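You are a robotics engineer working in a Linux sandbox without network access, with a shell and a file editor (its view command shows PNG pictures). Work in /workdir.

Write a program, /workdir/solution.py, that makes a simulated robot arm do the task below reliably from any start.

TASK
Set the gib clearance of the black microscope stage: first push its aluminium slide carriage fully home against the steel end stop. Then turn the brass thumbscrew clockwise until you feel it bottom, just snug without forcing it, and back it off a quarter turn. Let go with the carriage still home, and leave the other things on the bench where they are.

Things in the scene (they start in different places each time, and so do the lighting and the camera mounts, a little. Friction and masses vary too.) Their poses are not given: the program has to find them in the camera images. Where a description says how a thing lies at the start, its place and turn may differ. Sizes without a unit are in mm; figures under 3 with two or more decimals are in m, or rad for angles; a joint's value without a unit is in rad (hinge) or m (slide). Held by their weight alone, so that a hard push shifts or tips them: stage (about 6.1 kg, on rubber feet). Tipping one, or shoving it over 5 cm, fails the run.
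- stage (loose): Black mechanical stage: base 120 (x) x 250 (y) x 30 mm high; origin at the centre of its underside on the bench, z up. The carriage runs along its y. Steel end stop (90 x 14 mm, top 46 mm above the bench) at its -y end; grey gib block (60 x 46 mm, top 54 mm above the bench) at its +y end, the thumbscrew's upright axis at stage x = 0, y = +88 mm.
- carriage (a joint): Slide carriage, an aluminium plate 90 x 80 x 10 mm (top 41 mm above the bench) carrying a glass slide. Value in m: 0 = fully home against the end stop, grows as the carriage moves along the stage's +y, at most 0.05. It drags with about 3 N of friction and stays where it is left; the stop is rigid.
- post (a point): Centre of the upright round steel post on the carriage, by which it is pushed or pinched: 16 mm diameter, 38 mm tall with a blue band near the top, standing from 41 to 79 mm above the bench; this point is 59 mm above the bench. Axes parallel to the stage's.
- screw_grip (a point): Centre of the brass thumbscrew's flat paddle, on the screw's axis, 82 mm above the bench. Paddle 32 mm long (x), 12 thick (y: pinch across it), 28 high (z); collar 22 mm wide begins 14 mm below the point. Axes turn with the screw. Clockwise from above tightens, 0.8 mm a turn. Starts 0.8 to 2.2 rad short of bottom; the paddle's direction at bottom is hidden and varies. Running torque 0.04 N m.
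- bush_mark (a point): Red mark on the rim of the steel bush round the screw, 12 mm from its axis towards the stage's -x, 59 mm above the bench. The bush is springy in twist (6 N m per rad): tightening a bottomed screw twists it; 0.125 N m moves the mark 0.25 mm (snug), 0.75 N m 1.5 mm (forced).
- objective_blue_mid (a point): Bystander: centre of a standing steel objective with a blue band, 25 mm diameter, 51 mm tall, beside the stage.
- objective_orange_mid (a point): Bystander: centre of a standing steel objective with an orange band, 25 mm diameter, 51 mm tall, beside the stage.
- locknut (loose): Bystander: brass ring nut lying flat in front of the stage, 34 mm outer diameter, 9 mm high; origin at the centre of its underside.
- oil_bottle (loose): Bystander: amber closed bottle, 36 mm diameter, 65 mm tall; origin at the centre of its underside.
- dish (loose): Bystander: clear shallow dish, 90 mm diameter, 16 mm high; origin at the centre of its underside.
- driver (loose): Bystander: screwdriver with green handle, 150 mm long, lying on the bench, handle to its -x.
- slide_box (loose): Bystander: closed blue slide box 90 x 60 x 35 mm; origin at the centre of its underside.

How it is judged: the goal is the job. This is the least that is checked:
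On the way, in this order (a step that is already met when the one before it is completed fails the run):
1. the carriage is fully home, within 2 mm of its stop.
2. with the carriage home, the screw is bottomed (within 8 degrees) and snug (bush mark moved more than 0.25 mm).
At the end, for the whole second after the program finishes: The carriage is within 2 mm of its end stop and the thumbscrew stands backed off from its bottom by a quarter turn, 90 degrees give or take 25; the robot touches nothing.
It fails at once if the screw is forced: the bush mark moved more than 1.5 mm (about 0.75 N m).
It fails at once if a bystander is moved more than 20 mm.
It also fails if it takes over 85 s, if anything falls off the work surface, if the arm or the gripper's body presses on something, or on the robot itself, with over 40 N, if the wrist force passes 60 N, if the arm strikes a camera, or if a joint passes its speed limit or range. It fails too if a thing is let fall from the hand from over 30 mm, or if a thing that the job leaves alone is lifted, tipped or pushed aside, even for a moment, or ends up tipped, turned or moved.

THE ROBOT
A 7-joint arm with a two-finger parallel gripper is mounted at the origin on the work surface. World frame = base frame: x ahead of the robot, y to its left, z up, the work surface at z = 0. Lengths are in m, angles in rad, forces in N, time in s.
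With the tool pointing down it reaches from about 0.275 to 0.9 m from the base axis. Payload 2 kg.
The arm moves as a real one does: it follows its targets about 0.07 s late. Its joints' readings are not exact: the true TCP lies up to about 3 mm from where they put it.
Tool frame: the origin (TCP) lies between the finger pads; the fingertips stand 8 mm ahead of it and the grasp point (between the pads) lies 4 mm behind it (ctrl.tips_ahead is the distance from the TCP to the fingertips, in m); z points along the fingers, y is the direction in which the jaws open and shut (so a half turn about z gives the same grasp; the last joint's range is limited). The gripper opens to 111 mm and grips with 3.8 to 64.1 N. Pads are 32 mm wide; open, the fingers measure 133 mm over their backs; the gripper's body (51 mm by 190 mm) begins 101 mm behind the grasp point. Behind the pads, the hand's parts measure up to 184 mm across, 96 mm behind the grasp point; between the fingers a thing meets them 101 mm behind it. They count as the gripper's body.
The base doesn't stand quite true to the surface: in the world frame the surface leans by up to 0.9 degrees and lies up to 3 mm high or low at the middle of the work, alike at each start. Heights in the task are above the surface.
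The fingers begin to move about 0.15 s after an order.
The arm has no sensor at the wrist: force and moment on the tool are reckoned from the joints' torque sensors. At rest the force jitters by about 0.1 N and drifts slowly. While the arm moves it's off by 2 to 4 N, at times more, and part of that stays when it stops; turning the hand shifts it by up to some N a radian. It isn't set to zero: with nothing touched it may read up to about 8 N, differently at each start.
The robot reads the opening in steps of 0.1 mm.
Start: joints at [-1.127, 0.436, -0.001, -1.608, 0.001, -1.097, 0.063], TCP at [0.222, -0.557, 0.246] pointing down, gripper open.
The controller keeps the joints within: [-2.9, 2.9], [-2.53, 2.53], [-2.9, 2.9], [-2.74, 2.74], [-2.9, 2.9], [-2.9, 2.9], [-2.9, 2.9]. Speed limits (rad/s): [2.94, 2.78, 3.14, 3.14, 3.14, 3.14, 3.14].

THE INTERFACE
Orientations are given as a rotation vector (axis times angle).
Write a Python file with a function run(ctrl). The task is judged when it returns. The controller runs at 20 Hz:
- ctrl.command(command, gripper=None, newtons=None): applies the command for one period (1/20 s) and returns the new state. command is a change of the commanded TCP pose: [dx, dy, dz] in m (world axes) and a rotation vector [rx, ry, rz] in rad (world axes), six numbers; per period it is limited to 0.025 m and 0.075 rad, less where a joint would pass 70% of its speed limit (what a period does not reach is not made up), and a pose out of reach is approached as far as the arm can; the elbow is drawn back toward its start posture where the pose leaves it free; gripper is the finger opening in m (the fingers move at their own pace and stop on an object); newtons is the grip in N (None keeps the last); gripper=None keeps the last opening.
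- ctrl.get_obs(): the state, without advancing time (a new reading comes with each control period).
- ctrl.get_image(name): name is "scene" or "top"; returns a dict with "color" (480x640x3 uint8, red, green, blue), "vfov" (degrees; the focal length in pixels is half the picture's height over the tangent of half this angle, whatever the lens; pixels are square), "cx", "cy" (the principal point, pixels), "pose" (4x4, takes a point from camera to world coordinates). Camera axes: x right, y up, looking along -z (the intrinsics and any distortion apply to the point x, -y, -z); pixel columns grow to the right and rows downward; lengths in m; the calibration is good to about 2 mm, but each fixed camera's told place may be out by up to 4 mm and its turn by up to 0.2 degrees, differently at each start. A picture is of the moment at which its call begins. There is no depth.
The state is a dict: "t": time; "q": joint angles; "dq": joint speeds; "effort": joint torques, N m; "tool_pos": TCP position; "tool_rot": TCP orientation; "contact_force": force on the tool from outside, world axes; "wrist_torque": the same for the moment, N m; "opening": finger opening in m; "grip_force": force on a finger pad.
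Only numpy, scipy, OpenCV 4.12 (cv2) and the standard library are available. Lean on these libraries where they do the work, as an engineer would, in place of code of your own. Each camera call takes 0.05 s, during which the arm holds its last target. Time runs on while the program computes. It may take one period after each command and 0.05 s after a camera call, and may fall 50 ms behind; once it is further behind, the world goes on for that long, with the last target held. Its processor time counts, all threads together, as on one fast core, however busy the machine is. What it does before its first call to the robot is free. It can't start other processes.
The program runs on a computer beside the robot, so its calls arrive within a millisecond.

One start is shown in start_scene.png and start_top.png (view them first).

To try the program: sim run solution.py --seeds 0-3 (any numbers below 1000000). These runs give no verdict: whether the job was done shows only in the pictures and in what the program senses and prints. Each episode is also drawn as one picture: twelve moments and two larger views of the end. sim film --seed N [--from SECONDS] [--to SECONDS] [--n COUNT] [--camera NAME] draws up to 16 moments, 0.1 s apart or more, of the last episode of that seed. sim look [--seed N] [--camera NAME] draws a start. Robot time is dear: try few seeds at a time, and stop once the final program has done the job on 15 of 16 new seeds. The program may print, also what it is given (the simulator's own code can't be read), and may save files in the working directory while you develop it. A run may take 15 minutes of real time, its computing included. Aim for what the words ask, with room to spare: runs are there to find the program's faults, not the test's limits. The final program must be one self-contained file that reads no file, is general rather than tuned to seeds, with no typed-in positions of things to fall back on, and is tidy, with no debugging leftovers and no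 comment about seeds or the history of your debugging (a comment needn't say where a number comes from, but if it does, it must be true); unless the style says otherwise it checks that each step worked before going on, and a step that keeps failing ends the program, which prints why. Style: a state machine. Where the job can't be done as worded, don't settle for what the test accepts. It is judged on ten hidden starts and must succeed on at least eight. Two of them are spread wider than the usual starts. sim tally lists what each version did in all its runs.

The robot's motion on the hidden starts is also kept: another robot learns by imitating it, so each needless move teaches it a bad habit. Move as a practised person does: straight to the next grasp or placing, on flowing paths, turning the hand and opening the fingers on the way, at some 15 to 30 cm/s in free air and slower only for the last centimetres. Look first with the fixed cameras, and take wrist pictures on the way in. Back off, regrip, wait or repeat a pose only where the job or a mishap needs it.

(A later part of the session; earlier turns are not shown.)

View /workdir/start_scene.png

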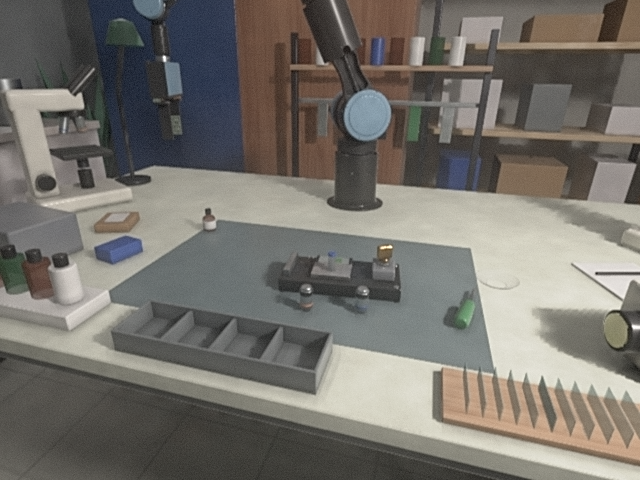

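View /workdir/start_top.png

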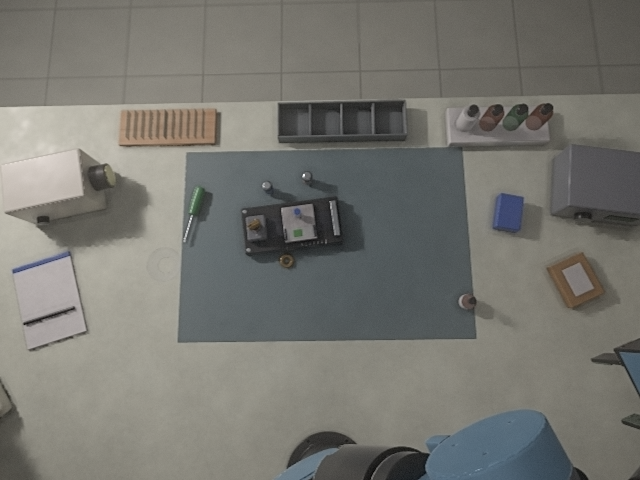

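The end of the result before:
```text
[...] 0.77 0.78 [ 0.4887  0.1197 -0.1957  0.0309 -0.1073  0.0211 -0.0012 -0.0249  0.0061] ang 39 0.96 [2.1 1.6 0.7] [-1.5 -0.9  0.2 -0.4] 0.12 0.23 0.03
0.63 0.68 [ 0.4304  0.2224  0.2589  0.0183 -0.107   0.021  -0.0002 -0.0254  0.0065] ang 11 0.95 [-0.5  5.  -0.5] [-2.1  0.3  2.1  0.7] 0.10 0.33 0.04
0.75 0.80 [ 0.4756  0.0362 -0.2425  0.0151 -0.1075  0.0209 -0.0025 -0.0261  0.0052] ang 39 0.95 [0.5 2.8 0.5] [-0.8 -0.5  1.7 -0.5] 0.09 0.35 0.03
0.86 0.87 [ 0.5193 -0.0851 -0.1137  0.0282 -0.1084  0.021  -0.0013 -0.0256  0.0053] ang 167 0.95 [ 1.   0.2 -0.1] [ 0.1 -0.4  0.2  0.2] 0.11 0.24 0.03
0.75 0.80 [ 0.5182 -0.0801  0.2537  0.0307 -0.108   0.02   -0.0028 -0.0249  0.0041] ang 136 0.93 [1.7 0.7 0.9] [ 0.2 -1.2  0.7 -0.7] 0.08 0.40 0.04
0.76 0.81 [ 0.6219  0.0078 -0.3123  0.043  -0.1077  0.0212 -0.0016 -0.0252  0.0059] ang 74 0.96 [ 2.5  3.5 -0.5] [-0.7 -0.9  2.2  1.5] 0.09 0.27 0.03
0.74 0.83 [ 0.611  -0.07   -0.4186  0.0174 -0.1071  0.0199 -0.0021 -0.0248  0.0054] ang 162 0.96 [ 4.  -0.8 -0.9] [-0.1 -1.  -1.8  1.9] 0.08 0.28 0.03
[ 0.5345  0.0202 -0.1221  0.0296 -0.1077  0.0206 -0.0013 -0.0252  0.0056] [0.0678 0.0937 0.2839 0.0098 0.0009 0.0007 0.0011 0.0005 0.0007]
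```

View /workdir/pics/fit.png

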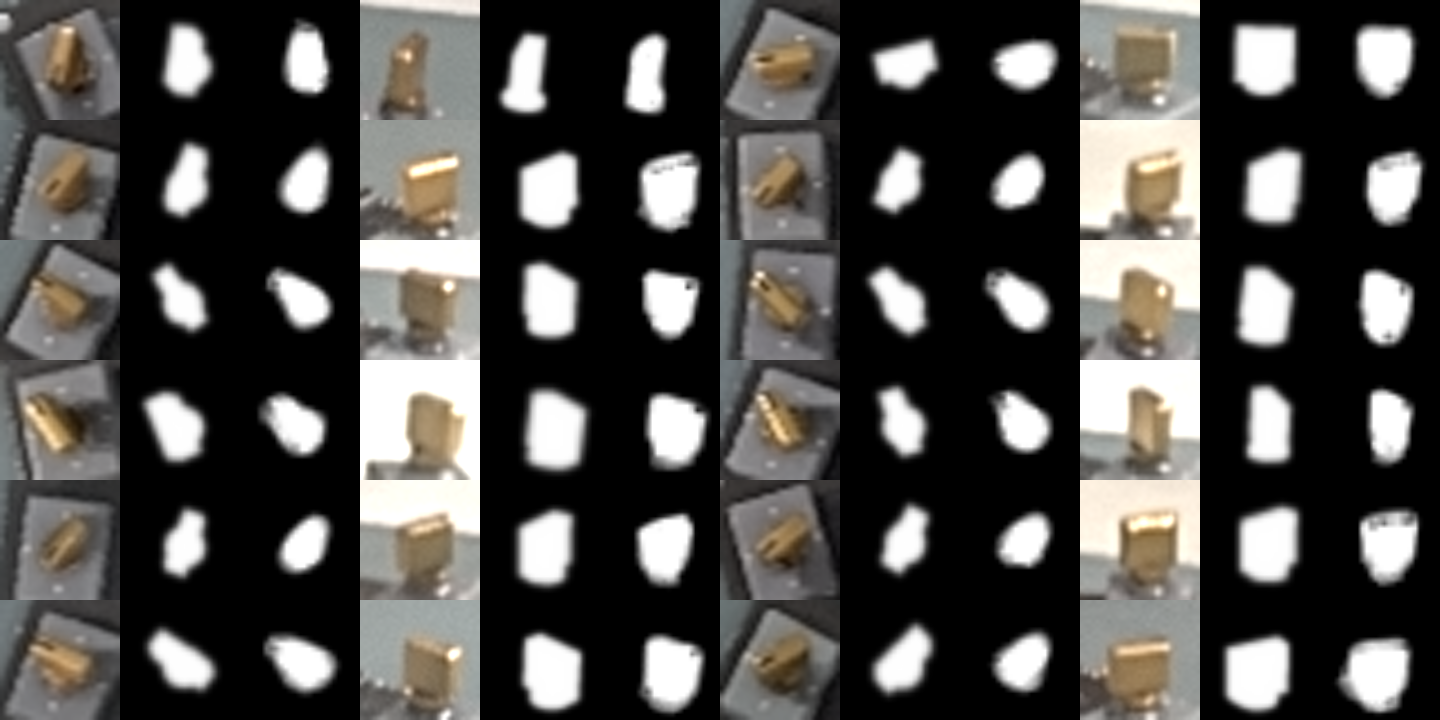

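```bash
cd /workdir; mkdir -p logs; cat > exp_tail.py <<'E'

import pickle
from scipy.spatial.transform import Rotation as R
from scipy.interpolate import BPoly
LOG=[]
def yaw_of(o):
    m=R.from_rotvec(o['tool_rot']).as_matrix(); return np.arctan2(m[1,0],m[0,0])
def run(ctrl):
    try: go(ctrl)
    finally: pickle.dump(LOG,open('logs/exp.pkl','wb'))
def go(ctrl):
    V=[View([ctrl.get_image(n) for _ in range(2)]) for n in('top','scene')]
    s,r=search_stage(V[0]); p,c,_=fit_stage(V[0],r)
    g=p[:2]+rot2(p[2])@[0,SCREW_Y]
    a,px,m,*_=fit_paddle(V,g); px[0]=V[0].project([*g,.082]); X=triangulate(V,px,g)
    print(p,a,X,g,ctrl.get_obs()['t'])
    o=ctrl.get_obs(); S=dict(p=np.array(o['tool_pos']),y=yaw_of(o),o=o,tag='')
    def step(pos,yaw,**k):
        o=ctrl.command([*(pos-S['p']),0,0,yaw-S['y']],**k); S.update(p=np.array(pos),y=yaw,o=o)
        LOG.append(dict(o,cp=S['p'],cy=yaw,yaw=yaw_of(o),tag=S['tag'])); return o
    def glide(pts,yaw,T,**k):
        B=BPoly(np.array([S['p'],*pts])[:,None,:],[0,1]); y0=S['y']
        for u in np.linspace(0,1,int(T*20)+1)[1:]:
            w=u*u*(3-2*u); step(B(w),y0+(yaw-y0)*min(1,w/.9),**k)
    def hold(n,**k):
        for _ in range(n): step(S['p'],S['y'],**k)
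    ey=np.r_[rot2(p[2])[:,1],0]; up=np.array([0,0,1.])
    post=np.r_[X[:2]+rot2(p[2])@[POST_X,HOME_Y+p[3]-SCREW_Y],0.067]
    S['tag']='app'; glide([post+up*.15,post+up*.1,post],p[2],3.5,gripper=.044,newtons=40); hold(8)
    S['tag']='push'; f0=S['o']['contact_force']@ey
    for i in range(120):
        o=step(S['p']-ey*(.0015 if (post-S['p'])@ey<p[3]+.006 else .0004),S['y'])
        if o['contact_force']@ey-f0>12: break
    hold(6)
    grip=np.r_[X[:2],.086]
    ya=(a+0.84)%np.pi-0.84
    S['tag']='tr'; glide([S['p']+ey*.01+up*.07,grip+up*.08,grip+up*.05,grip],ya,2.5); hold(8)
    F0=S['o']['contact_force'].copy()
    S['tag']='close'
    def give():
        f=S['o']['contact_force']-F0; f[2]=0; n=np.linalg.norm(f)
        return f/(n+1e-9)*min(max(n-1.5,0)*0.00004,.0005)
    for i in range(35): step(S['p']+give(),S['y'],gripper=0.0,newtons=10)
    S['tag']='turn'; t0=S['o']['wrist_torque'][2]; y0=S['y']; w0=S['o']['opening']
    while y0-S['y']<2.4:
        o=step(S['p']+give(),S['y']-(.02 if y0-S['y']<.5 else .0125))
        if o['wrist_torque'][2]-t0>.35 or o['opening']>w0+.003: break
    S['tag']='hold';hold(6)
    S['tag']='back'
    for i in range(53): step(S['p']+give(),S['y']+.03)
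    hold(4); S['tag']='open'; hold(12,gripper=.04); glide([S['p']+up*.06],S['y'],.8)
E
cat vis.py exp_tail.py > exp.py; sim run exp.py --seeds 0
cat > pl.py <<'E'
import pickle,sys,numpy as np
np.set_printoptions(precision=2,suppress=True,linewidth=200,sign=' ',floatmode='fixed')
L=pickle.load(open(sys.argv[1],'rb'))
k=int(sys.argv[2]) if len(sys.argv)>2 else 1
for l in L[::k]:
    if len(sys.argv)>3 and l['tag'] not in sys.argv[3:]: continue
    print(f"{l['t']:.2f} {l['tag'][:6]:6}",l['tool_pos']*1e3,(l['cp']-l['tool_pos'])*1e3,f"{l['yaw']:.3f} {(l['cy']-l['yaw']+3.14159)%6.28318-3.14159:.3f}",l['contact_force'],l['wrist_torque'][:2],f"Tz {l['wrist_torque'][2]:.3f} e7 {l['effort'][6]:.3f} w {l['opening']*1e3:.1f} g {l['grip_force']:.1f}")
E
python3 pl.py logs/exp.pkl 2; ls pics
```

```text
seed 0: ran (23.94 s, 0.19 s of it while the program computed)
  peaks (forces smoothed over 0.04 s; joint_speed as a share of its limit): {'wrist_N': 14.17, 'joint_speed': 0.37}
  printed:
    [ 0.5302169  -0.03818814 -0.43396368  0.01879869] 1.81754667942541 [0.56558338 0.04125012 0.0838739 ] [0.56721829 0.04165481] 0.3917
seed 0 drawn, picture: /workdir/pics/film_13_0.png
1 run
0.44 app    [ 222.54 -557.20  246.47] [ 0.56  0.85 -0.06] -1.191 0.001 [ 2.03  2.88 -5.01] [ 0.47 -0.13] Tz 0.125 e7 0.196 w 111.1 g 0.0
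0.54 app    [ 223.64 -555.74  246.44] [ 3.79  6.08 -0.45] -1.192 0.005 [ 1.24  1.44 -4.81] [ 0.30 -0.03] Tz 0.105 e7 0.204 w 111.1 g 0.0
0.64 app    [ 228.63 -546.85  245.17] [ 7.11  9.99 -0.01] -1.188 0.009 [ 1.43  1.55 -4.91] [ 0.29 -0.07] Tz 0.094 e7 0.198 w 93.2 g 0.0
0.74 app    [ 238.27 -531.05  244.22] [ 9.30 12.39 -0.28] -1.179 0.011 [ 1.13  2.58 -6.02] [ 0.47  0.01] Tz 0.145 e7 0.239 w 65.6 g 0.0
0.84 app    [ 251.92 -510.55  243.49] [10.44 14.67 -1.17] -1.165 0.012 [ 1.06  2.37 -4.61] [ 0.43  0.03] Tz 0.133 e7 0.243 w 47.0 g 0.0
0.94 app    [ 268.08 -486.09  242.14] [11.47 16.69 -1.82] -1.149 0.013 [ 1.25  1.53 -5.24] [ 0.30 -0.01] Tz 0.097 e7 0.204 w 44.4 g 0.0
1.04 app    [ 286.13 -458.31  240.20] [12.42 18.17 -2.28] -1.129 0.015 [ 0.80  2.96 -4.90] [ 0.49  0.09] Tz 0.147 e7 0.252 w 44.0 g 0.0
1.14 app    [ 305.78 -428.07  237.86] [13.00 19.07 -2.74] -1.107 0.016 [ 0.94  2.88 -5.83] [ 0.45  0.12] Tz 0.131 e7 0.244 w 44.0 g 0.0
1.24 app    [ 326.44 -396.28  235.12] [13.21 19.42 -3.21] -1.083 0.017 [ 0.60  2.69 -5.29] [ 0.40  0.13] Tz 0.125 e7 0.223 w 44.0 g 0.0
1.34 app    [ 347.58 -363.76  231.93] [13.08 19.25 -3.67] -1.056 0.017 [ 0.21  2.53 -4.93] [ 0.38  0.19] Tz 0.124 e7 0.220 w 44.0 g 0.0
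1.44 app    [ 368.63 -331.33  228.27] [12.68 18.63 -4.07] -1.027 0.017 [ 0.93  3.32 -4.99] [ 0.53  0.07] Tz 0.153 e7 0.257 w 44.0 g 0.0
1.54 app    [ 389.15 -299.68  224.11] [12.06 17.62 -4.42] -0.996 0.018 [-0.39  2.87 -5.22] [ 0.38  0.33] Tz 0.125 e7 0.227 w 44.0 g 0.0
1.64 app    [ 408.77 -269.41  219.65] [11.25 16.32 -4.92] -0.964 0.018 [ 1.44  3.17 -4.93] [ 0.46  0.05] Tz 0.122 e7 0.217 w 44.0 g 0.0
1.74 app    [ 427.25 -241.10  215.24] [10.21 14.86 -5.93] -0.930 0.018 [ 0.93  3.62 -5.75] [ 0.50  0.14] Tz 0.136 e7 0.239 w 44.0 g 0.0
1.84 app    [ 444.21 -214.99  209.84] [ 9.13 13.20 -6.40] -0.896 0.018 [-0.63  3.27 -5.37] [ 0.44  0.37] Tz 0.139 e7 0.242 w 44.0 g 0.0
1.94 app    [ 459.30 -191.33  203.56] [ 8.22 11.40 -6.44] -0.860 0.018 [ 0.00  3.76 -5.41] [ 0.52  0.30] Tz 0.162 e7 0.251 w 44.0 g 0.0
2.04 app    [ 471.92 -170.15  196.45] [ 8.05  9.38 -6.09] -0.825 0.018 [-0.94  4.12 -6.24] [ 0.55  0.46] Tz 0.185 e7 0.276 w 44.0 g 0.0
2.14 app    [ 483.54 -151.98  189.37] [ 7.13  7.70 -6.19] -0.789 0.018 [-1.41  3.82 -6.64] [ 0.46  0.54] Tz 0.185 e7 0.257 w 44.0 g 0.0
2.24 app    [ 493.67 -136.57  182.02] [ 6.03  6.18 -6.40] -0.753 0.018 [-2.39  3.53 -5.26] [ 0.46  0.65] Tz 0.191 e7 0.275 w 44.0 g 0.0
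2.34 app    [ 502.41 -124.18  173.96] [ 4.72  5.24 -6.26] -0.718 0.019 [-1.79  3.28 -5.90] [ 0.37  0.59] Tz 0.173 e7 0.073 w 44.0 g 0.0
2.44 app    [ 509.38 -114.35  165.18] [ 3.74  4.63 -5.68] -0.683 0.020 [-2.32  3.19 -5.52] [ 0.36  0.62] Tz 0.181 e7 0.078 w 44.0 g 0.0
2.54 app    [ 514.78 -106.50  156.29] [ 3.04  4.01 -5.24] -0.649 0.021 [-2.70  2.67 -5.38] [ 0.30  0.64] Tz 0.164 e7 0.066 w 44.0 g 0.0
2.64 app    [ 519.64 -100.37  147.87] [ 1.75  3.38 -5.43] -0.616 0.021 [-1.58  2.57 -5.11] [ 0.28  0.47] Tz 0.140 e7 0.040 w 44.0 g 0.0
2.74 app    [523.37 -95.32 139.38] [ 0.65  2.39 -5.62] -0.582 0.019 [-2.89  2.43 -5.64] [ 0.24  0.73] Tz 0.183 e7 0.077 w 44.0 g 0.0
2.84 app    [525.48 -91.10 130.49] [ 0.41  1.06 -5.39] -0.549 0.018 [-3.17  2.19 -5.12] [ 0.20  0.75] Tz 0.175 e7 0.083 w 44.0 g 0.0
2.94 app    [526.78 -88.75 121.74] [ 0.38  0.66 -5.17] -0.519 0.017 [-2.21  2.77 -4.65] [ 0.30  0.58] Tz 0.183 e7 0.068 w 44.0 g 0.0
3.04 app    [527.60 -87.51 113.23] [ 0.39  0.68 -4.95] -0.491 0.016 [-2.58  3.17 -5.08] [ 0.37  0.61] Tz 0.181 e7 0.091 w 44.0 g 0.0
3.14 app    [528.17 -86.60 105.05] [ 0.31  0.53 -4.67] -0.464 0.015 [-2.84  1.49 -5.61] [ 0.06  0.69] Tz 0.149 e7 0.052 w 44.0 g 0.0
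3.24 app    [528.52 -86.00  97.31] [ 0.23  0.36 -4.32] -0.441 0.007 [-3.18  1.79 -4.69] [ 0.14  0.69] Tz 0.172 e7 0.090 w 44.0 g 0.0
3.34 app    [528.75 -86.01  90.22] [ 0.14  0.58 -3.98] -0.434 -0.000 [-3.88  2.11 -4.84] [ 0.21  0.83] Tz 0.201 e7 0.117 w 44.0 g 0.0
3.44 app    [528.83 -86.05  83.77] [ 0.12  0.71 -3.48] -0.433 -0.001 [-4.50  1.92 -4.88] [ 0.16  0.93] Tz 0.221 e7 0.137 w 44.0 g 0.0
3.54 app    [528.84 -85.56  78.08] [ 0.14  0.26 -2.79] -0.433 -0.001 [-4.74  2.84 -4.84] [ 0.33  0.97] Tz 0.254 e7 0.174 w 44.0 g 0.0
3.64 app    [528.87 -85.29  73.45] [ 0.11 -0.00 -2.11] -0.433 -0.001 [-4.48  2.10 -5.63] [ 0.18  0.93] Tz 0.228 e7 0.143 w 44.0 g 0.0
3.74 app    [528.86 -85.30  69.99] [ 0.13  0.01 -1.39] -0.433 -0.001 [-4.55  2.47 -5.68] [ 0.24  0.95] Tz 0.243 e7 0.150 w 44.0 g 0.0
3.84 app    [528.53 -85.31  67.68] [ 0.45  0.02 -0.49] -0.434 -0.000 [-4.34  2.01 -5.48] [ 0.17  0.90] Tz 0.222 e7 0.136 w 44.0 g 0.0
3.94 app    [527.88 -85.26  66.59] [ 1.10 -0.03  0.41] -0.434 -0.000 [-4.56  2.27 -5.50] [ 0.20  0.93] Tz 0.221 e7 0.130 w 44.0 g 0.0
4.04 app    [528.24 -85.31  66.86] [ 0.74  0.02  0.14] -0.434 -0.000 [-4.47  2.51 -5.18] [ 0.24  0.94] Tz 0.241 e7 0.150 w 44.0 g 0.0
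4.14 app    [528.85 -85.37  67.28] [ 0.14  0.08 -0.28] -0.434 -0.000 [-4.50  2.42 -5.32] [ 0.25  0.93] Tz 0.235 e7 0.151 w 44.0 g 0.0
4.24 app    [529.02 -85.37  67.29] [-0.03  0.08 -0.29] -0.434 -0.000 [-4.44  2.56 -5.24] [ 0.26  0.93] Tz 0.236 e7 0.148 w 44.0 g 0.0
4.34 push   [529.00 -85.38  67.12] [-0.65 -1.27 -0.12] -0.434 -0.000 [-4.27  2.82 -5.59] [ 0.27  0.93] Tz 0.234 e7 0.149 w 44.0 g 0.0
4.44 push   [528.11 -86.90  67.03] [-1.02 -2.47 -0.03] -0.432 -0.002 [-4.16  2.84 -5.82] [ 0.27  0.91] Tz 0.233 e7 0.143 w 44.0 g 0.0
4.54 push   [527.35 -89.72  67.16] [-1.52 -2.38 -0.16] -0.432 -0.002 [-3.96  2.69 -5.22] [ 0.27  0.85] Tz 0.224 e7 0.135 w 44.0 g 0.0
4.64 push   [525.97 -92.85  67.09] [-1.40 -1.96 -0.09] -0.433 -0.001 [-4.28  2.41 -5.44] [ 0.22  0.93] Tz 0.230 e7 0.145 w 44.0 g 0.0
4.74 push   [524.26 -95.83  66.90] [-0.95 -1.71  0.10] -0.434 -0.000 [-4.25  2.63 -5.35] [ 0.27  0.89] Tz 0.228 e7 0.136 w 44.0 g 0.0
4.84 push   [523.00 -98.34  66.76] [-0.96 -1.92  0.24] -0.434 0.000 [-3.54  5.94 -4.37] [ 1.01  0.72] Tz 0.248 e7 0.152 w 44.0 g 1.6
4.94 push   [ 522.05 -100.47   66.71] [-1.26 -2.52  0.29] -0.433 -0.000 [-3.42  6.26 -3.77] [ 1.07  0.74] Tz 0.271 e7 0.162 w 44.0 g 1.6
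5.04 push   [ 520.68 -103.43   66.68] [-1.16 -2.28  0.32] -0.433 -0.001 [-3.27  5.69 -2.69] [ 1.04  0.65] Tz 0.240 e7 0.152 w 44.0 g 1.6
5.14 push   [ 519.24 -106.51   66.70] [-0.98 -1.91  0.30] -0.434 -0.000 [-3.15  5.29 -3.87] [ 0.92  0.64] Tz 0.221 e7 0.134 w 44.0 g 1.6
5.24 push   [ 518.05 -109.01   66.76] [-0.12 -0.14  0.24] -0.435 0.001 [-3.01  4.63 -5.56] [ 0.79  0.59] Tz 0.223 e7 0.135 w 44.0 g 1.5
5.34 push   [ 517.45 -110.19   66.86] [ 0.14  0.32  0.14] -0.436 0.002 [-2.32  4.69 -8.24] [ 0.72  0.48] Tz 0.217 e7 0.123 w 44.0 g 1.5
5.44 push   [ 517.02 -110.87   66.99] [ 0.23  0.27  0.01] -0.435 0.001 [-1.69  4.24 -7.56] [ 0.61  0.30] Tz 0.190 e7 0.086 w 44.0 g 1.5
5.54 push   [ 516.71 -111.30   67.17] [ 0.20 -0.03 -0.17] -0.435 0.001 [-2.10  4.47 -8.22] [ 0.67  0.46] Tz 0.189 e7 0.105 w 44.0 g 1.5
5.64 push   [ 516.51 -111.72   67.35] [ 0.07 -0.34 -0.35] -0.434 0.000 [-2.77  4.94 -8.65] [ 0.75  0.60] Tz 0.228 e7 0.125 w 44.0 g 1.5
5.74 push   [ 516.25 -112.33   67.29] [-0.00 -0.46 -0.29] -0.434 0.000 [-2.70  4.92 -6.78] [ 0.78  0.60] Tz 0.209 e7 0.120 w 44.0 g 1.5
5.84 push   [ 515.94 -113.06   67.24] [-0.04 -0.45 -0.24] -0.434 -0.000 [-3.15  5.35 -5.28] [ 0.92  0.69] Tz 0.233 e7 0.140 w 44.0 g 1.5
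5.94 push   [ 515.61 -113.80   67.21] [-0.04 -0.44 -0.21] -0.434 -0.000 [-3.40  5.29 -4.45] [ 0.91  0.72] Tz 0.226 e7 0.131 w 44.0 g 1.5
6.04 push   [ 515.28 -114.54   67.19] [-0.05 -0.42 -0.19] -0.434 -0.000 [-3.60  5.55 -3.63] [ 0.99  0.77] Tz 0.243 e7 0.151 w 44.0 g 1.5
6.14 push   [ 514.94 -115.28   67.16] [-0.05 -0.41 -0.16] -0.434 -0.000 [-3.61  5.81 -3.30] [ 1.03  0.75] Tz 0.247 e7 0.149 w 44.0 g 1.5
6.24 push   [ 514.85 -115.49   67.15] [-0.29 -0.92 -0.15] -0.434 0.000 [-2.69  8.62 -2.92] [ 1.64  0.55] Tz 0.245 e7 0.160 w 44.0 g 2.9
6.34 push   [ 514.84 -115.55   67.14] [-0.61 -1.59 -0.14] -0.434 -0.000 [-1.65 10.35 -3.00] [ 2.06  0.33] Tz 0.254 e7 0.162 w 44.0 g 3.9
6.44 push   [ 514.82 -115.61   67.12] [-0.93 -2.25 -0.12] -0.433 -0.001 [-1.12 12.24 -3.09] [ 2.47  0.20] Tz 0.267 e7 0.160 w 44.2 g 4.9
6.54 push   [ 514.81 -115.67   67.10] [-1.26 -2.92 -0.10] -0.433 -0.001 [-0.58 14.14 -2.72] [ 2.90  0.08] Tz 0.268 e7 0.175 w 44.2 g 5.9
6.64 push   [ 514.80 -115.69   67.09] [-1.25 -2.90 -0.09] -0.433 -0.001 [-0.42 14.78 -2.86] [ 3.07  0.05] Tz 0.272 e7 0.180 w 44.2 g 6.2
6.74 push   [ 514.82 -115.69   67.08] [-1.27 -2.90 -0.08] -0.433 -0.001 [-0.76 14.72 -2.56] [ 3.02  0.11] Tz 0.288 e7 0.186 w 44.2 g 6.0
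6.84 push   [ 514.83 -115.69   67.08] [-1.28 -2.90 -0.08] -0.433 -0.001 [-1.06 14.67 -2.31] [ 3.03  0.17] Tz 0.283 e7 0.191 w 44.2 g 6.0
6.94 tr     [ 514.89 -115.70   67.13] [-1.25 -2.70  1.17] -0.429 0.007 [-0.72 13.85 -4.69] [ 2.80  0.10] Tz 0.274 e7 0.160 w 44.2 g 5.7
7.04 tr     [ 514.99 -115.73   67.75] [-1.04 -1.93  4.26] -0.411 0.023 [  1.87  11.13 -16.03] [ 1.99 -0.38] Tz 0.175 e7 0.071 w 44.2 g 5.3
7.14 tr     [ 514.14 -115.29   71.27] [ 0.48 -0.59  6.47] -0.369 0.035 [ -1.36   7.55 -10.98] [ 1.26  0.26] Tz 0.233 e7 0.122 w 44.0 g 2.8
7.24 tr     [ 513.40 -114.78   77.99] [ 2.42  2.31  7.04] -0.308 0.046 [-3.89  2.00 -6.90] [ 0.09  0.83] Tz 0.204 e7 0.085 w 44.0 g 0.0
7.34 tr     [ 514.62 -111.91   86.33] [ 3.12  5.03  7.06] -0.232 0.058 [-5.10 -0.14 -6.36] [-0.23  1.03] Tz 0.218 e7 0.094 w 44.0 g 0.0
7.44 tr     [ 517.04 -105.62   95.23] [ 3.41  6.83  7.04] -0.138 0.068 [-5.34 -0.72 -6.58] [-0.40  1.01] Tz 0.202 e7 0.087 w 44.0 g 0.0
7.54 tr     [520.20 -96.62 104.32] [ 3.78  8.49  6.81] -0.031 0.075 [-5.49  0.20 -5.86] [-0.25  1.04] Tz 0.237 e7 0.122 w 44.0 g 0.0
7.64 tr     [524.10 -85.43 113.22] [  4.12  10.26   6.26] 0.088 0.083 [-5.93 -0.73 -5.96] [-0.39  1.05] Tz 0.257 e7 0.137 w 44.0 g 0.0
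7.74 tr     [528.66 -72.23 121.41] [  4.34  11.79   5.42] 0.217 0.089 [-6.68 -1.41 -5.79] [-0.52  1.15] Tz 0.300 e7 0.173 w 44.0 g 0.0
7.84 tr     [533.77 -57.02 128.42] [  4.31  12.33   4.39] 0.354 0.093 [-6.96 -3.13 -4.74] [-0.76  1.19] Tz 0.333 e7 0.211 w 44.0 g 0.0
7.94 tr     [539.10 -40.89 133.88] [  4.11  12.11   3.24] 0.498 0.095 [-7.55 -4.49 -5.71] [-1.08  1.21] Tz 0.390 e7 0.262 w 44.0 g 0.0
8.04 tr     [544.32 -24.91 137.54] [  3.77  11.35   2.03] 0.646 0.096 [-6.60 -4.42 -4.97] [-1.00  1.03] Tz 0.367 e7 0.232 w 44.0 g 0.0
8.14 tr     [549.24  -9.93 139.55] [  3.28  10.20   0.52] 0.796 0.096 [-7.37 -5.78 -4.85] [-1.20  1.13] Tz 0.432 e7 0.305 w 44.0 g 0.0
8.24 tr     [ 553.79    3.33  140.11] [ 2.52  8.80 -1.41] 0.946 0.095 [-7.54 -7.93 -4.40] [-1.57  1.16] Tz 0.519 e7 0.393 w 44.0 g 0.0
8.34 tr     [ 557.34   14.46  138.21] [ 2.04  7.29 -2.60] 1.094 0.093 [-6.64 -9.00 -3.66] [-1.70  0.99] Tz 0.534 e7 0.411 w 44.0 g 0.0
8.44 tr     [ 559.99   23.51  134.56] [ 1.72  5.56 -3.53] 1.239 0.090 [-6.28 -9.29 -4.69] [-1.73  0.86] Tz 0.533 e7 0.411 w 44.0 g 0.0
8.54 tr     [ 562.77   30.63  129.68] [ 0.59  3.62 -4.36] 1.379 0.085 [-4.53 -9.11 -4.83] [-1.69  0.60] Tz 0.496 e7 0.371 w 44.0 g 0.0
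8.64 tr     [ 564.05   35.10  123.51] [ 0.38  2.52 -4.65] 1.510 0.079 [ -4.56 -10.66  -4.62] [-1.86  0.57] Tz 0.558 e7 0.426 w 44.0 g 0.0
8.74 tr     [ 564.83   37.72  116.74] [ 0.23  1.88 -4.69] 1.632 0.073 [ -3.14 -10.70  -4.86] [-1.88  0.32] Tz 0.529 e7 0.415 w 44.0 g 0.0
8.84 tr     [ 565.25   39.10  109.81] [ 0.13  1.52 -4.48] 1.742 0.066 [ -2.67 -10.88  -4.72] [-1.89  0.23] Tz 0.536 e7 0.418 w 44.0 g 0.0
8.94 tr     [ 565.45   39.93  103.14] [ 0.08  1.14 -4.04] 1.807 0.011 [ -2.84 -11.29  -4.77] [-1.94  0.26] Tz 0.583 e7 0.510 w 44.0 g 0.0
9.04 tr     [ 565.82   39.31   97.09] [-0.25  1.90 -3.35] 1.815 0.002 [ -2.74 -12.42  -4.86] [-2.10  0.25] Tz 0.600 e7 0.502 w 44.0 g 0.0
9.14 tr     [ 565.04   39.81   91.71] [ 0.54  1.43 -2.11] 1.816 0.001 [ -2.61 -12.17  -4.93] [-2.09  0.22] Tz 0.592 e7 0.494 w 44.0 g 0.0
9.24 tr     [ 564.54   41.13   87.82] [ 1.05  0.12 -0.89] 1.818 -0.001 [ -2.79 -11.98  -4.55] [-2.06  0.26] Tz 0.582 e7 0.491 w 44.0 g 0.0
9.34 tr     [ 564.85   41.57   85.96] [ 0.73 -0.32  0.04] 1.819 -0.001 [ -2.18 -11.81  -4.30] [-2.03  0.20] Tz 0.571 e7 0.485 w 44.0 g 0.0
9.44 tr     [ 565.21   41.35   85.81] [ 0.37 -0.10  0.19] 1.818 -0.001 [ -2.58 -11.80  -4.24] [-2.02  0.22] Tz 0.573 e7 0.482 w 44.0 g 0.0
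9.54 tr     [ 565.61   41.15   86.33] [-0.03  0.10 -0.33] 1.818 -0.000 [ -2.19 -12.01  -4.69] [-2.06  0.16] Tz 0.572 e7 0.487 w 44.0 g 0.0
9.64 tr     [ 565.73   41.08   86.49] [-0.14  0.17 -0.49] 1.817 0.000 [ -2.27 -12.11  -4.65] [-2.06  0.19] Tz 0.586 e7 0.495 w 44.0 g 0.0
9.74 tr     [ 565.63   41.10   86.30] [-0.05  0.15 -0.30] 1.817 0.000 [ -2.50 -12.13  -4.66] [-2.08  0.17] Tz 0.592 e7 0.494 w 44.0 g 0.0
9.84 close  [ 565.54   41.15   86.10] [ 0.05  0.10 -0.10] 1.817 0.000 [ -2.23 -12.32  -4.53] [-2.09  0.17] Tz 0.598 e7 0.499 w 44.0 g 0.0
9.94 close  [ 565.51   41.19   86.01] [ 0.07  0.06 -0.01] 1.817 0.000 [ -2.22 -12.26  -4.49] [-2.11  0.18] Tz 0.595 e7 0.503 w 37.7 g 0.0
10.04 close  [ 565.74   41.28   86.03] [-0.15 -0.03 -0.03] 1.817 0.000 [ -0.77 -10.89  -2.48] [-1.50 -0.80] Tz 0.517 e7 0.439 w 12.6 g 3.5
10.14 close  [ 566.26   41.52   86.12] [-0.66 -0.25 -0.12] 1.818 -0.000 [ -0.35 -10.94  -4.26] [-1.88 -0.16] Tz 0.532 e7 0.438 w 12.0 g 10.0
10.24 close  [ 566.27   41.53   86.13] [-0.60 -0.23 -0.13] 1.818 -0.000 [ -0.25 -11.18  -4.58] [-1.88 -0.19] Tz 0.529 e7 0.440 w 12.0 g 10.0
10.34 close  [ 566.27   41.53   86.11] [-0.53 -0.20 -0.11] 1.818 -0.000 [ -0.27 -11.08  -4.31] [-1.88 -0.19] Tz 0.534 e7 0.442 w 12.0 g 10.0
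10.44 close  [ 566.28   41.54   86.11] [-0.47 -0.18 -0.11] 1.818 -0.000 [ -0.33 -10.91  -3.94] [-1.84 -0.18] Tz 0.531 e7 0.443 w 12.0 g 10.0
10.54 close  [ 566.27   41.55   86.10] [-0.40 -0.15 -0.10] 1.818 -0.000 [ -0.15 -10.82  -4.03] [-1.82 -0.23] Tz 0.529 e7 0.441 w 12.0 g 10.0
10.64 close  [ 566.28   41.56   86.09] [-0.31 -0.11 -0.09] 1.818 -0.000 [ -0.10 -10.87  -4.03] [-1.81 -0.26] Tz 0.537 e7 0.436 w 12.0 g 10.0
10.74 close  [ 566.28   41.56   86.09] [-0.23 -0.07 -0.09] 1.818 -0.000 [  0.05 -10.81  -3.76] [-1.79 -0.28] Tz 0.524 e7 0.438 w 12.0 g 10.0
10.84 close  [ 566.29   41.58   86.08] [-0.14 -0.03 -0.08] 1.818 0.000 [  0.07 -10.71  -3.54] [-1.78 -0.27] Tz 0.527 e7 0.438 w 12.0 g 10.0
10.94 close  [ 566.30   41.59   86.07] [-0.05  0.01 -0.07] 1.818 0.000 [ -0.01 -10.77  -3.32] [-1.78 -0.26] Tz 0.529 e7 0.439 w 12.0 g 10.0
11.04 close  [ 566.31   41.59   86.06] [ 0.02  0.06 -0.06] 1.818 0.000 [ -0.18 -10.74  -3.10] [-1.79 -0.25] Tz 0.529 e7 0.439 w 12.0 g 10.0
11.14 close  [ 566.32   41.61   86.06] [ 0.10  0.09 -0.06] 1.818 0.000 [ -0.43 -10.96  -2.83] [-1.81 -0.21] Tz 0.530 e7 0.440 w 12.0 g 10.0
< truncated lines 115-124 >
...urn   [ 566.09   41.73   85.93] [ 0.56  0.16  0.07] 1.582 -0.024 [ -3.36 -10.93  -2.21] [-1.95  0.46] Tz 0.612 e7 0.698 w 12.0 g 10.0
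12.24 turn   [ 566.03   41.75   85.92] [ 0.61  0.16  0.08] 1.542 -0.024 [ -4.11 -10.26  -2.08] [-1.85  0.62] Tz 0.580 e7 0.683 w 12.0 g 10.0
12.34 turn   [ 565.97   41.76   85.91] [ 0.60  0.22  0.09] 1.502 -0.024 [-4.96 -9.61 -1.69] [-1.74  0.79] Tz 0.567 e7 0.661 w 12.0 g 10.0
12.44 turn   [ 565.90   41.80   85.91] [ 0.55  0.30  0.09] 1.462 -0.024 [-5.10 -9.59 -2.24] [-1.80  0.77] Tz 0.566 e7 0.660 w 12.0 g 10.0
12.54 turn   [ 565.82   41.84   85.91] [ 0.52  0.36  0.09] 1.422 -0.024 [ -4.49 -10.00  -2.48] [-1.86  0.68] Tz 0.552 e7 0.658 w 12.0 g 10.0
12.64 turn   [ 565.76   41.87   85.90] [ 0.51  0.43  0.10] 1.382 -0.024 [-4.70 -9.71 -2.60] [-1.84  0.72] Tz 0.540 e7 0.642 w 12.0 g 10.0
12.74 turn   [ 565.69   41.90   85.90] [ 0.48  0.49  0.10] 1.342 -0.024 [-4.67 -9.60 -2.70] [-1.82  0.72] Tz 0.523 e7 0.632 w 12.0 g 10.0
12.84 turn   [ 565.64   41.95   85.88] [ 0.44  0.57  0.12] 1.308 -0.016 [-4.54 -9.81 -2.22] [-1.90  0.72] Tz 0.517 e7 0.607 w 12.0 g 10.0
12.94 turn   [ 565.60   42.03   85.89] [ 0.40  0.57  0.11] 1.283 -0.015 [ -4.73 -11.36  -3.08] [-2.27  0.75] Tz 0.536 e7 0.636 w 12.0 g 10.0
13.04 turn   [ 565.56   42.04   85.90] [ 0.38  0.58  0.10] 1.257 -0.015 [ -4.60 -11.43  -3.75] [-2.29  0.74] Tz 0.540 e7 0.629 w 12.0 g 10.0
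13.14 turn   [ 565.52   42.06   85.90] [ 0.36  0.57  0.10] 1.232 -0.015 [ -4.87 -11.53  -3.83] [-2.33  0.82] Tz 0.525 e7 0.624 w 12.0 g 10.0
13.24 turn   [ 565.50   42.11   85.90] [ 0.30  0.55  0.10] 1.207 -0.015 [ -5.44 -11.94  -4.36] [-2.44  0.91] Tz 0.545 e7 0.646 w 12.0 g 10.0
13.34 turn   [ 565.46   42.16   85.90] [ 0.21  0.49  0.10] 1.182 -0.015 [ -6.28 -12.39  -4.63] [-2.55  1.06] Tz 0.579 e7 0.669 w 12.0 g 10.0
13.44 turn   [ 565.42   42.21   85.91] [ 0.08  0.43  0.09] 1.157 -0.015 [ -6.63 -11.88  -5.35] [-2.49  1.09] Tz 0.554 e7 0.654 w 12.0 g 10.0
13.54 turn   [ 565.36   42.26   85.92] [-0.08  0.39  0.08] 1.132 -0.015 [ -6.30 -11.91  -6.08] [-2.51  1.00] Tz 0.541 e7 0.640 w 12.0 g 10.0
13.64 turn   [ 565.30   42.29   85.94] [-0.18  0.35  0.06] 1.107 -0.015 [ -5.57 -13.20  -7.42] [-2.78  0.85] Tz 0.568 e7 0.668 w 12.0 g 10.0
13.74 turn   [ 565.24   42.32   85.94] [-0.24  0.29  0.06] 1.082 -0.015 [ -4.79 -12.98  -7.77] [-2.76  0.70] Tz 0.544 e7 0.640 w 12.0 g 10.0
13.84 turn   [ 565.22   42.40   85.96] [-0.29  0.19  0.04] 1.057 -0.015 [ -4.68 -12.71  -8.47] [-2.71  0.65] Tz 0.536 e7 0.631 w 12.0 g 10.0
13.94 turn   [ 565.18   42.42   85.96] [-0.30  0.16  0.04] 1.032 -0.015 [ -5.26 -12.17  -8.71] [-2.62  0.73] Tz 0.546 e7 0.640 w 12.0 g 10.0
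14.04 turn   [ 565.14   42.45   85.96] [-0.36  0.14  0.04] 1.007 -0.015 [ -4.92 -11.58  -8.84] [-2.55  0.68] Tz 0.518 e7 0.620 w 12.0 g 10.0
14.14 turn   [ 565.10   42.47   85.95] [-0.40  0.13  0.05] 0.982 -0.015 [ -4.87 -11.34  -9.21] [-2.49  0.68] Tz 0.508 e7 0.604 w 12.0 g 10.0
14.24 turn   [ 565.06   42.51   85.95] [-0.43  0.12  0.05] 0.958 -0.015 [ -5.04 -11.50  -8.92] [-2.52  0.72] Tz 0.527 e7 0.626 w 12.0 g 10.0
14.34 turn   [ 565.03   42.53   85.95] [-0.49  0.12  0.05] 0.933 -0.015 [ -5.03 -11.55  -9.31] [-2.52  0.70] Tz 0.517 e7 0.619 w 12.0 g 10.0
14.44 turn   [ 564.99   42.56   85.95] [-0.53  0.10  0.05] 0.908 -0.015 [ -4.61 -11.66  -9.48] [-2.56  0.63] Tz 0.521 e7 0.616 w 12.0 g 10.0
14.54 turn   [ 564.96   42.59   85.95] [-0.54  0.09  0.05] 0.883 -0.015 [ -4.94 -11.64  -9.52] [-2.54  0.70] Tz 0.524 e7 0.622 w 12.0 g 10.0
14.64 turn   [ 564.92   42.62   85.94] [-0.58  0.07  0.06] 0.858 -0.015 [ -4.69 -11.73 -10.05] [-2.56  0.63] Tz 0.506 e7 0.619 w 12.0 g 10.0
14.74 turn   [ 564.89   42.65   85.94] [-0.60  0.06  0.06] 0.833 -0.015 [ -4.62 -11.13 -10.31] [-2.48  0.63] Tz 0.497 e7 0.600 w 12.0 g 10.0
14.84 turn   [ 564.86   42.69   85.94] [-0.63  0.06  0.06] 0.808 -0.015 [ -4.49 -11.02 -10.21] [-2.44  0.61] Tz 0.502 e7 0.592 w 12.0 g 10.0
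14.94 turn   [ 564.83   42.72   85.94] [-0.64  0.05  0.06] 0.783 -0.015 [ -4.16 -10.92 -10.35] [-2.42  0.55] Tz 0.484 e7 0.572 w 12.0 g 10.0
15.04 turn   [ 564.80   42.75   85.93] [-0.65  0.06  0.07] 0.758 -0.015 [ -4.55 -10.57 -10.23] [-2.38  0.64] Tz 0.480 e7 0.580 w 12.0 g 10.0
15.14 turn   [ 564.77   42.79   85.93] [-0.70  0.07  0.07] 0.733 -0.015 [ -5.03 -10.49 -10.04] [-2.37  0.72] Tz 0.501 e7 0.599 w 12.0 g 10.0
15.24 turn   [ 564.74   42.83   85.93] [-0.75  0.10  0.07] 0.708 -0.015 [ -4.41 -10.55  -9.94] [-2.37  0.65] Tz 0.476 e7 0.588 w 12.0 g 10.0
15.34 turn   [ 564.70   42.86   85.92] [-0.78  0.10  0.08] 0.683 -0.015 [ -4.40 -10.63 -10.48] [-2.40  0.61] Tz 0.474 e7 0.577 w 12.0 g 10.0
15.44 turn   [ 564.67   42.90   85.92] [-0.81  0.11  0.08] 0.658 -0.015 [ -4.54 -10.58 -10.73] [-2.41  0.64] Tz 0.471 e7 0.578 w 12.0 g 10.0
15.54 turn   [ 564.65   42.93   85.92] [-0.86  0.14  0.08] 0.633 -0.015 [ -4.62 -10.70 -10.87] [-2.42  0.65] Tz 0.476 e7 0.585 w 12.0 g 10.0
15.64 turn   [ 564.62   42.98   85.92] [-0.88  0.13  0.08] 0.608 -0.015 [ -3.34 -10.23 -11.31] [-2.35  0.44] Tz 0.430 e7 0.518 w 12.0 g 10.0
15.74 turn   [ 564.59   43.01   85.91] [-0.87  0.15  0.09] 0.583 -0.015 [ -3.05  -9.69 -11.14] [-2.25  0.41] Tz 0.407 e7 0.509 w 12.0 g 10.0
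15.84 turn   [ 564.57   43.05   85.91] [-0.88  0.21  0.09] 0.558 -0.015 [ -3.80  -9.43 -11.36] [-2.23  0.54] Tz 0.427 e7 0.529 w 12.0 g 10.0
15.94 turn   [ 564.55   43.10   85.91] [-0.91  0.28  0.09] 0.533 -0.015 [ -3.68  -8.59 -11.42] [-2.11  0.53] Tz 0.414 e7 0.511 w 12.0 g 10.0
16.04 turn   [ 564.53   43.15   85.91] [-0.95  0.40  0.09] 0.508 -0.015 [ -3.50  -9.11 -11.46] [-2.17  0.50] Tz 0.409 e7 0.507 w 12.0 g 10.0
16.14 turn   [ 564.51   43.21   85.91] [-0.98  0.48  0.09] 0.483 -0.015 [ -3.68  -8.86 -11.63] [-2.17  0.55] Tz 0.407 e7 0.512 w 12.0 g 10.0
16.24 turn   [ 564.48   43.27   85.91] [-0.99  0.57  0.09] 0.458 -0.015 [ -3.52  -8.99 -11.37] [-2.17  0.49] Tz 0.402 e7 0.508 w 12.0 g 10.0
16.34 turn   [ 564.46   43.31   85.91] [-1.02  0.66  0.09] 0.433 -0.015 [ -3.94  -9.30 -11.27] [-2.23  0.58] Tz 0.420 e7 0.521 w 12.0 g 10.0
16.44 turn   [ 564.44   43.37   85.91] [-1.06  0.72  0.09] 0.407 -0.015 [ -3.67  -9.16 -11.83] [-2.23  0.50] Tz 0.404 e7 0.509 w 12.0 g 10.0
16.54 turn   [ 564.42   43.41   85.91] [-1.08  0.80  0.09] 0.382 -0.015 [ -2.88  -9.04 -12.21] [-2.23  0.38] Tz 0.365 e7 0.470 w 12.0 g 10.0
16.64 turn   [ 564.40   43.47   85.91] [-1.08  0.88  0.09] 0.357 -0.015 [ -3.26  -8.63 -12.37] [-2.20  0.46] Tz 0.393 e7 0.491 w 12.0 g 10.0
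16.74 turn   [ 564.39   43.52   85.90] [-1.10  0.98  0.10] 0.332 -0.015 [ -3.21  -8.76 -12.61] [-2.22  0.47] Tz 0.385 e7 0.486 w 12.0 g 10.0
16.84 turn   [ 564.37   43.57   85.90] [-1.12  1.07  0.10] 0.307 -0.015 [ -2.65  -9.02 -12.88] [-2.31  0.39] Tz 0.364 e7 0.465 w 12.0 g 10.0
16.94 turn   [ 564.36   43.63   85.90] [-1.10  1.12  0.10] 0.282 -0.015 [ -2.49  -9.75 -13.15] [-2.45  0.32] Tz 0.344 e7 0.455 w 12.0 g 10.0
17.04 turn   [ 564.35   43.67   85.90] [-1.09  1.14  0.10] 0.257 -0.015 [ -2.59  -9.63 -12.24] [-2.36  0.35] Tz 0.346 e7 0.441 w 12.0 g 10.0
17.14 turn   [ 564.34   43.72   85.89] [-1.08  1.19  0.11] 0.232 -0.015 [ -2.41  -9.14 -12.15] [-2.31  0.35] Tz 0.345 e7 0.444 w 12.0 g 10.0
17.24 turn   [ 564.34   43.77   85.90] [-1.08  1.26  0.10] 0.208 -0.015 [ -2.59  -9.45 -12.51] [-2.37  0.39] Tz 0.432 e7 0.529 w 12.0 g 10.0
17.34 turn   [ 564.37   43.84   85.90] [-1.10  1.28  0.10] 0.183 -0.016 [ -2.31  -9.63 -12.52] [-2.40  0.35] Tz 0.494 e7 0.595 w 12.0 g 10.0
17.44 turn   [ 564.45   43.91   85.94] [-1.18  1.26  0.06] 0.159 -0.016 [ -2.54 -10.19 -12.32] [-2.47  0.35] Tz 0.554 e7 0.669 w 12.1 g 10.0
17.54 turn   [ 564.55   43.99   85.99] [-1.28  1.21  0.01] 0.134 -0.017 [ -2.70 -10.27 -12.50] [-2.50  0.37] Tz 0.611 e7 0.718 w 12.3 g 10.0
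17.64 turn   [ 564.68   44.05   86.04] [-1.41  1.20 -0.04] 0.109 -0.017 [ -2.84  -9.93 -13.10] [-2.46  0.39] Tz 0.647 e7 0.762 w 12.7 g 10.1
17.74 turn   [ 564.81   44.12   86.09] [-1.56  1.21 -0.09] 0.084 -0.017 [ -3.30  -9.05 -12.54] [-2.27  0.40] Tz 0.699 e7 0.812 w 13.1 g 10.1
17.84 turn   [ 564.90   44.18   86.12] [-1.68  1.29 -0.12] 0.060 -0.017 [ -2.77  -8.33 -12.45] [-2.15  0.30] Tz 0.718 e7 0.827 w 13.5 g 10.2
17.94 turn   [ 565.02   44.26   86.16] [-1.79  1.39 -0.16] 0.035 -0.017 [ -1.65  -8.73 -12.60] [-2.21  0.10] Tz 0.702 e7 0.803 w 14.2 g 10.2
18.04 turn   [ 565.08   44.31   86.19] [-1.83  1.49 -0.19] 0.010 -0.017 [ -0.98  -8.71 -11.62] [-2.18 -0.05] Tz 0.664 e7 0.782 w 14.8 g 10.2
18.14 hold   [ 565.21   44.37   86.20] [-1.92  1.51 -0.20] -0.013 -0.007 [ -0.95  -8.71 -11.37] [-2.20 -0.03] Tz 0.679 e7 0.767 w 15.2 g 10.5
18.24 hold   [ 565.24   44.33   86.11] [-1.95  1.56 -0.11] -0.019 -0.001 [-2.63 -8.68 -7.46] [-2.20  0.35] Tz 0.694 e7 0.797 w 15.5 g 10.5
18.34 hold   [ 565.33   44.36   86.02] [-2.04  1.52 -0.02] -0.019 -0.001 [-3.20 -9.34 -4.60] [-2.35  0.51] Tz 0.685 e7 0.775 w 15.5 g 10.5
18.44 back   [ 565.25   44.34   86.07] [-1.96  1.60 -0.07] -0.015 0.025 [-1.97 -8.90 -6.08] [-2.24  0.19] Tz 0.638 e7 0.500 w 15.5 g 10.4
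18.54 back   [ 565.22   44.45   85.99] [-1.91  1.63  0.01] 0.034 0.036 [ -2.32 -10.41  -2.29] [-2.58  0.28] Tz 0.542 e7 0.431 w 14.9 g 10.0
18.64 back   [ 564.97   44.36   86.07] [-1.65  1.73 -0.07] 0.092 0.038 [ -3.14 -10.83  -6.05] [-2.69  0.38] Tz 0.527 e7 0.415 w 13.8 g 9.8
18.74 back   [ 564.65   44.15   86.05] [-1.35  1.95 -0.05] 0.151 0.039 [ -4.33 -10.91  -6.28] [-2.69  0.64] Tz 0.533 e7 0.436 w 12.4 g 9.9
18.84 back   [ 564.41   43.99   85.98] [-1.14  2.13  0.02] 0.210 0.040 [ -4.00 -11.59  -6.20] [-2.89  0.57] Tz 0.380 e7 0.273 w 12.0 g 10.0
18.94 back   [ 564.38   43.86   85.98] [-1.11  2.27  0.02] 0.269 0.041 [ -2.90 -13.03  -6.02] [-3.14  0.40] Tz 0.215 e7 0.115 w 12.0 g 10.0
19.04 back   [ 564.39   43.76   85.99] [-1.12  2.36  0.01] 0.329 0.041 [ -2.93 -13.98  -5.90] [-3.32  0.36] Tz 0.228 e7 0.113 w 12.0 g 10.0
19.14 back   [ 564.40   43.67   86.00] [-1.14  2.42 -0.00] 0.389 0.041 [ -3.20 -13.85  -5.74] [-3.29  0.38] Tz 0.240 e7 0.145 w 12.0 g 10.0
19.24 back   [ 564.42   43.56   86.02] [-1.18  2.50 -0.02] 0.449 0.041 [ -3.69 -13.53  -5.53] [-3.28  0.44] Tz 0.275 e7 0.177 w 12.0 g 10.0
19.34 back   [ 564.44   43.47   86.03] [-1.23  2.55 -0.03] 0.509 0.041 [ -4.09 -14.75  -6.33] [-3.52  0.49] Tz 0.331 e7 0.219 w 12.0 g 10.0
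19.44 back   [ 564.46   43.37   86.04] [-1.31  2.54 -0.04] 0.569 0.041 [ -3.55 -15.35  -6.35] [-3.64  0.38] Tz 0.324 e7 0.213 w 12.0 g 10.0
19.54 back   [ 564.49   43.26   86.05] [-1.38  2.50 -0.05] 0.629 0.041 [ -2.49 -15.15  -5.63] [-3.54  0.18] Tz 0.280 e7 0.176 w 12.0 g 10.0
19.64 back   [ 564.53   43.16   86.07] [-1.41  2.50 -0.07] 0.689 0.041 [ -2.51 -14.84  -5.15] [-3.48  0.16] Tz 0.300 e7 0.188 w 12.0 g 10.0
19.74 back   [ 564.58   43.07   86.08] [-1.46  2.46 -0.08] 0.749 0.041 [ -2.71 -15.76  -4.85] [-3.60  0.17] Tz 0.323 e7 0.218 w 12.0 g 10.0
19.84 back   [ 564.63   42.96   86.09] [-1.52  2.38 -0.09] 0.809 0.041 [ -2.67 -16.26  -5.29] [-3.71  0.16] Tz 0.345 e7 0.246 w 12.0 g 10.0
19.94 back   [ 564.68   42.86   86.10] [-1.58  2.26 -0.10] 0.869 0.041 [ -2.53 -16.45  -5.01] [-3.71  0.10] Tz 0.361 e7 0.266 w 12.0 g 10.0
20.04 back   [ 564.74   42.76   86.11] [-1.63  2.13 -0.11] 0.929 0.041 [ -2.40 -16.03  -4.74] [-3.59  0.06] Tz 0.366 e7 0.260 w 12.0 g 10.0
20.14 back   [ 564.81   42.67   86.12] [-1.68  2.05 -0.12] 0.989 0.041 [ -1.99 -16.06  -5.06] [-3.56 -0.03] Tz 0.360 e7 0.255 w 12.0 g 10.0
20.24 back   [ 564.88   42.59   86.13] [-1.72  1.91 -0.13] 1.049 0.041 [ -1.89 -16.99  -5.46] [-3.75 -0.08] Tz 0.404 e7 0.297 w 12.0 g 10.0
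20.34 back   [ 564.95   42.50   86.14] [-1.75  1.73 -0.14] 1.109 0.041 [ -1.50 -17.59  -5.04] [-3.79 -0.12] Tz 0.429 e7 0.326 w 12.0 g 10.0
20.44 back   [ 565.04   42.39   86.15] [-1.77  1.50 -0.15] 1.169 0.041 [ -0.57 -17.51  -5.14] [-3.76 -0.30] Tz 0.426 e7 0.323 w 12.0 g 10.0
20.54 back   [ 565.15   42.31   86.16] [-1.76  1.28 -0.16] 1.229 0.041 [ -0.13 -17.20  -4.98] [-3.64 -0.42] Tz 0.417 e7 0.314 w 12.0 g 10.0
20.64 back   [ 565.26   42.22   86.15] [-1.73  1.09 -0.15] 1.289 0.041 [  0.15 -17.01  -5.20] [-3.56 -0.44] Tz 0.421 e7 0.315 w 12.0 g 10.0
20.74 back   [ 565.38   42.15   86.15] [-1.71  0.89 -0.15] 1.349 0.041 [ -0.69 -16.28  -3.62] [-3.36 -0.27] Tz 0.420 e7 0.320 w 12.0 g 10.0
20.84 back   [ 565.48   42.09   86.15] [-1.73  0.74 -0.15] 1.409 0.041 [ -1.05 -16.64  -2.92] [-3.37 -0.17] Tz 0.460 e7 0.355 w 12.0 g 10.0
20.94 back   [ 565.58   42.05   86.15] [-1.75  0.54 -0.15] 1.469 0.041 [ -1.35 -16.13  -3.64] [-3.25 -0.17] Tz 0.458 e7 0.352 w 12.0 g 10.0
21.04 back   [ 565.67   42.00   86.16] [-1.78  0.38 -0.16] 1.529 0.041 [ -0.96 -16.11  -3.04] [-3.22 -0.22] Tz 0.477 e7 0.364 w 12.0 g 10.0
21.14 back   [ 565.73   41.94   86.19] [-1.83  0.44 -0.19] 1.564 0.006 [ -0.49 -15.03  -3.75] [-2.96 -0.31] Tz 0.487 e7 0.410 w 12.0 g 10.0
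21.24 back   [ 565.62   41.94   86.36] [-1.72  0.44 -0.36] 1.568 0.003 [  1.58 -15.36 -11.19] [-3.01 -0.82] Tz 0.477 e7 0.391 w 12.0 g 10.0
21.34 open   [ 565.58   41.97   86.38] [-1.69  0.41 -0.38] 1.568 0.002 [  2.17 -15.70 -12.11] [-3.11 -0.95] Tz 0.466 e7 0.378 w 12.0 g 10.0
21.44 open   [ 564.77   42.71   86.27] [-0.88 -0.33 -0.27] 1.568 0.002 [-3.83 -9.83 -5.25] [-1.75  0.42] Tz 0.495 e7 0.412 w 18.3 g 0.0
21.54 open   [ 563.44   43.71   86.04] [ 0.45 -1.33 -0.04] 1.569 0.001 [-3.96 -9.89 -5.51] [-1.76  0.40] Tz 0.502 e7 0.417 w 36.5 g 0.0
21.64 open   [ 563.49   43.39   86.10] [ 0.41 -1.01 -0.10] 1.570 -0.000 [-3.77 -9.83 -5.83] [-1.76  0.38] Tz 0.503 e7 0.411 w 39.5 g 0.0
21.74 open   [ 563.58   42.85   86.09] [ 0.32 -0.47 -0.09] 1.570 0.000 [-3.76 -9.81 -5.76] [-1.73  0.36] Tz 0.489 e7 0.403 w 39.9 g 0.0
21.84 open   [ 563.59   42.58   86.02] [ 0.31 -0.20 -0.02] 1.570 0.000 [-3.61 -9.56 -5.62] [-1.70  0.36] Tz 0.493 e7 0.394 w 40.0 g 0.0
21.94 open   [ 563.75   42.52   86.29] [ 0.14 -0.15  2.29] 1.570 0.000 [-3.57 -9.50 -5.50] [-1.70  0.36] Tz 0.486 e7 0.398 w 40.0 g 0.0
22.04 open   [ 562.88   42.43   88.82] [ 1.01 -0.05  6.55] 1.570 0.000 [-3.91 -9.57 -6.36] [-1.71  0.40] Tz 0.497 e7 0.400 w 40.0 g 0.0
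22.14 open   [ 562.85   42.38   96.82] [ 1.05 -0.00  8.17] 1.570 0.000 [ -3.62 -10.22  -6.60] [-1.83  0.35] Tz 0.529 e7 0.430 w 40.0 g 0.0
22.24 open   [ 563.69   42.37  108.69] [ 0.21  0.01  7.31] 1.570 0.000 [-4.31 -9.91 -5.91] [-1.78  0.45] Tz 0.523 e7 0.425 w 40.0 g 0.0
22.34 open   [ 564.28   42.36  121.19] [-0.38  0.02  5.83] 1.570 0.000 [ -3.54 -10.25  -5.79] [-1.85  0.35] Tz 0.532 e7 0.442 w 40.0 g 0.0
22.44 open   [ 564.44   42.36  132.26] [-0.54  0.02  4.36] 1.570 0.000 [-3.37 -9.99 -5.43] [-1.78  0.33] Tz 0.509 e7 0.415 w 40.0 g 0.0
22.54 open   [ 564.42   42.36  140.85] [-0.53  0.02  2.57] 1.570 0.000 [ -3.33 -10.42  -5.39] [-1.84  0.31] Tz 0.513 e7 0.427 w 40.0 g 0.0
22.64 open   [ 564.41   42.36  145.96] [-0.52  0.01  0.04] 1.570 0.000 [ -3.72 -10.84  -5.57] [-1.91  0.35] Tz 0.551 e7 0.460 w 40.0 g 0.0
film_13_0.png
fit.png
m_scene.png
m_top.png
z.png
```

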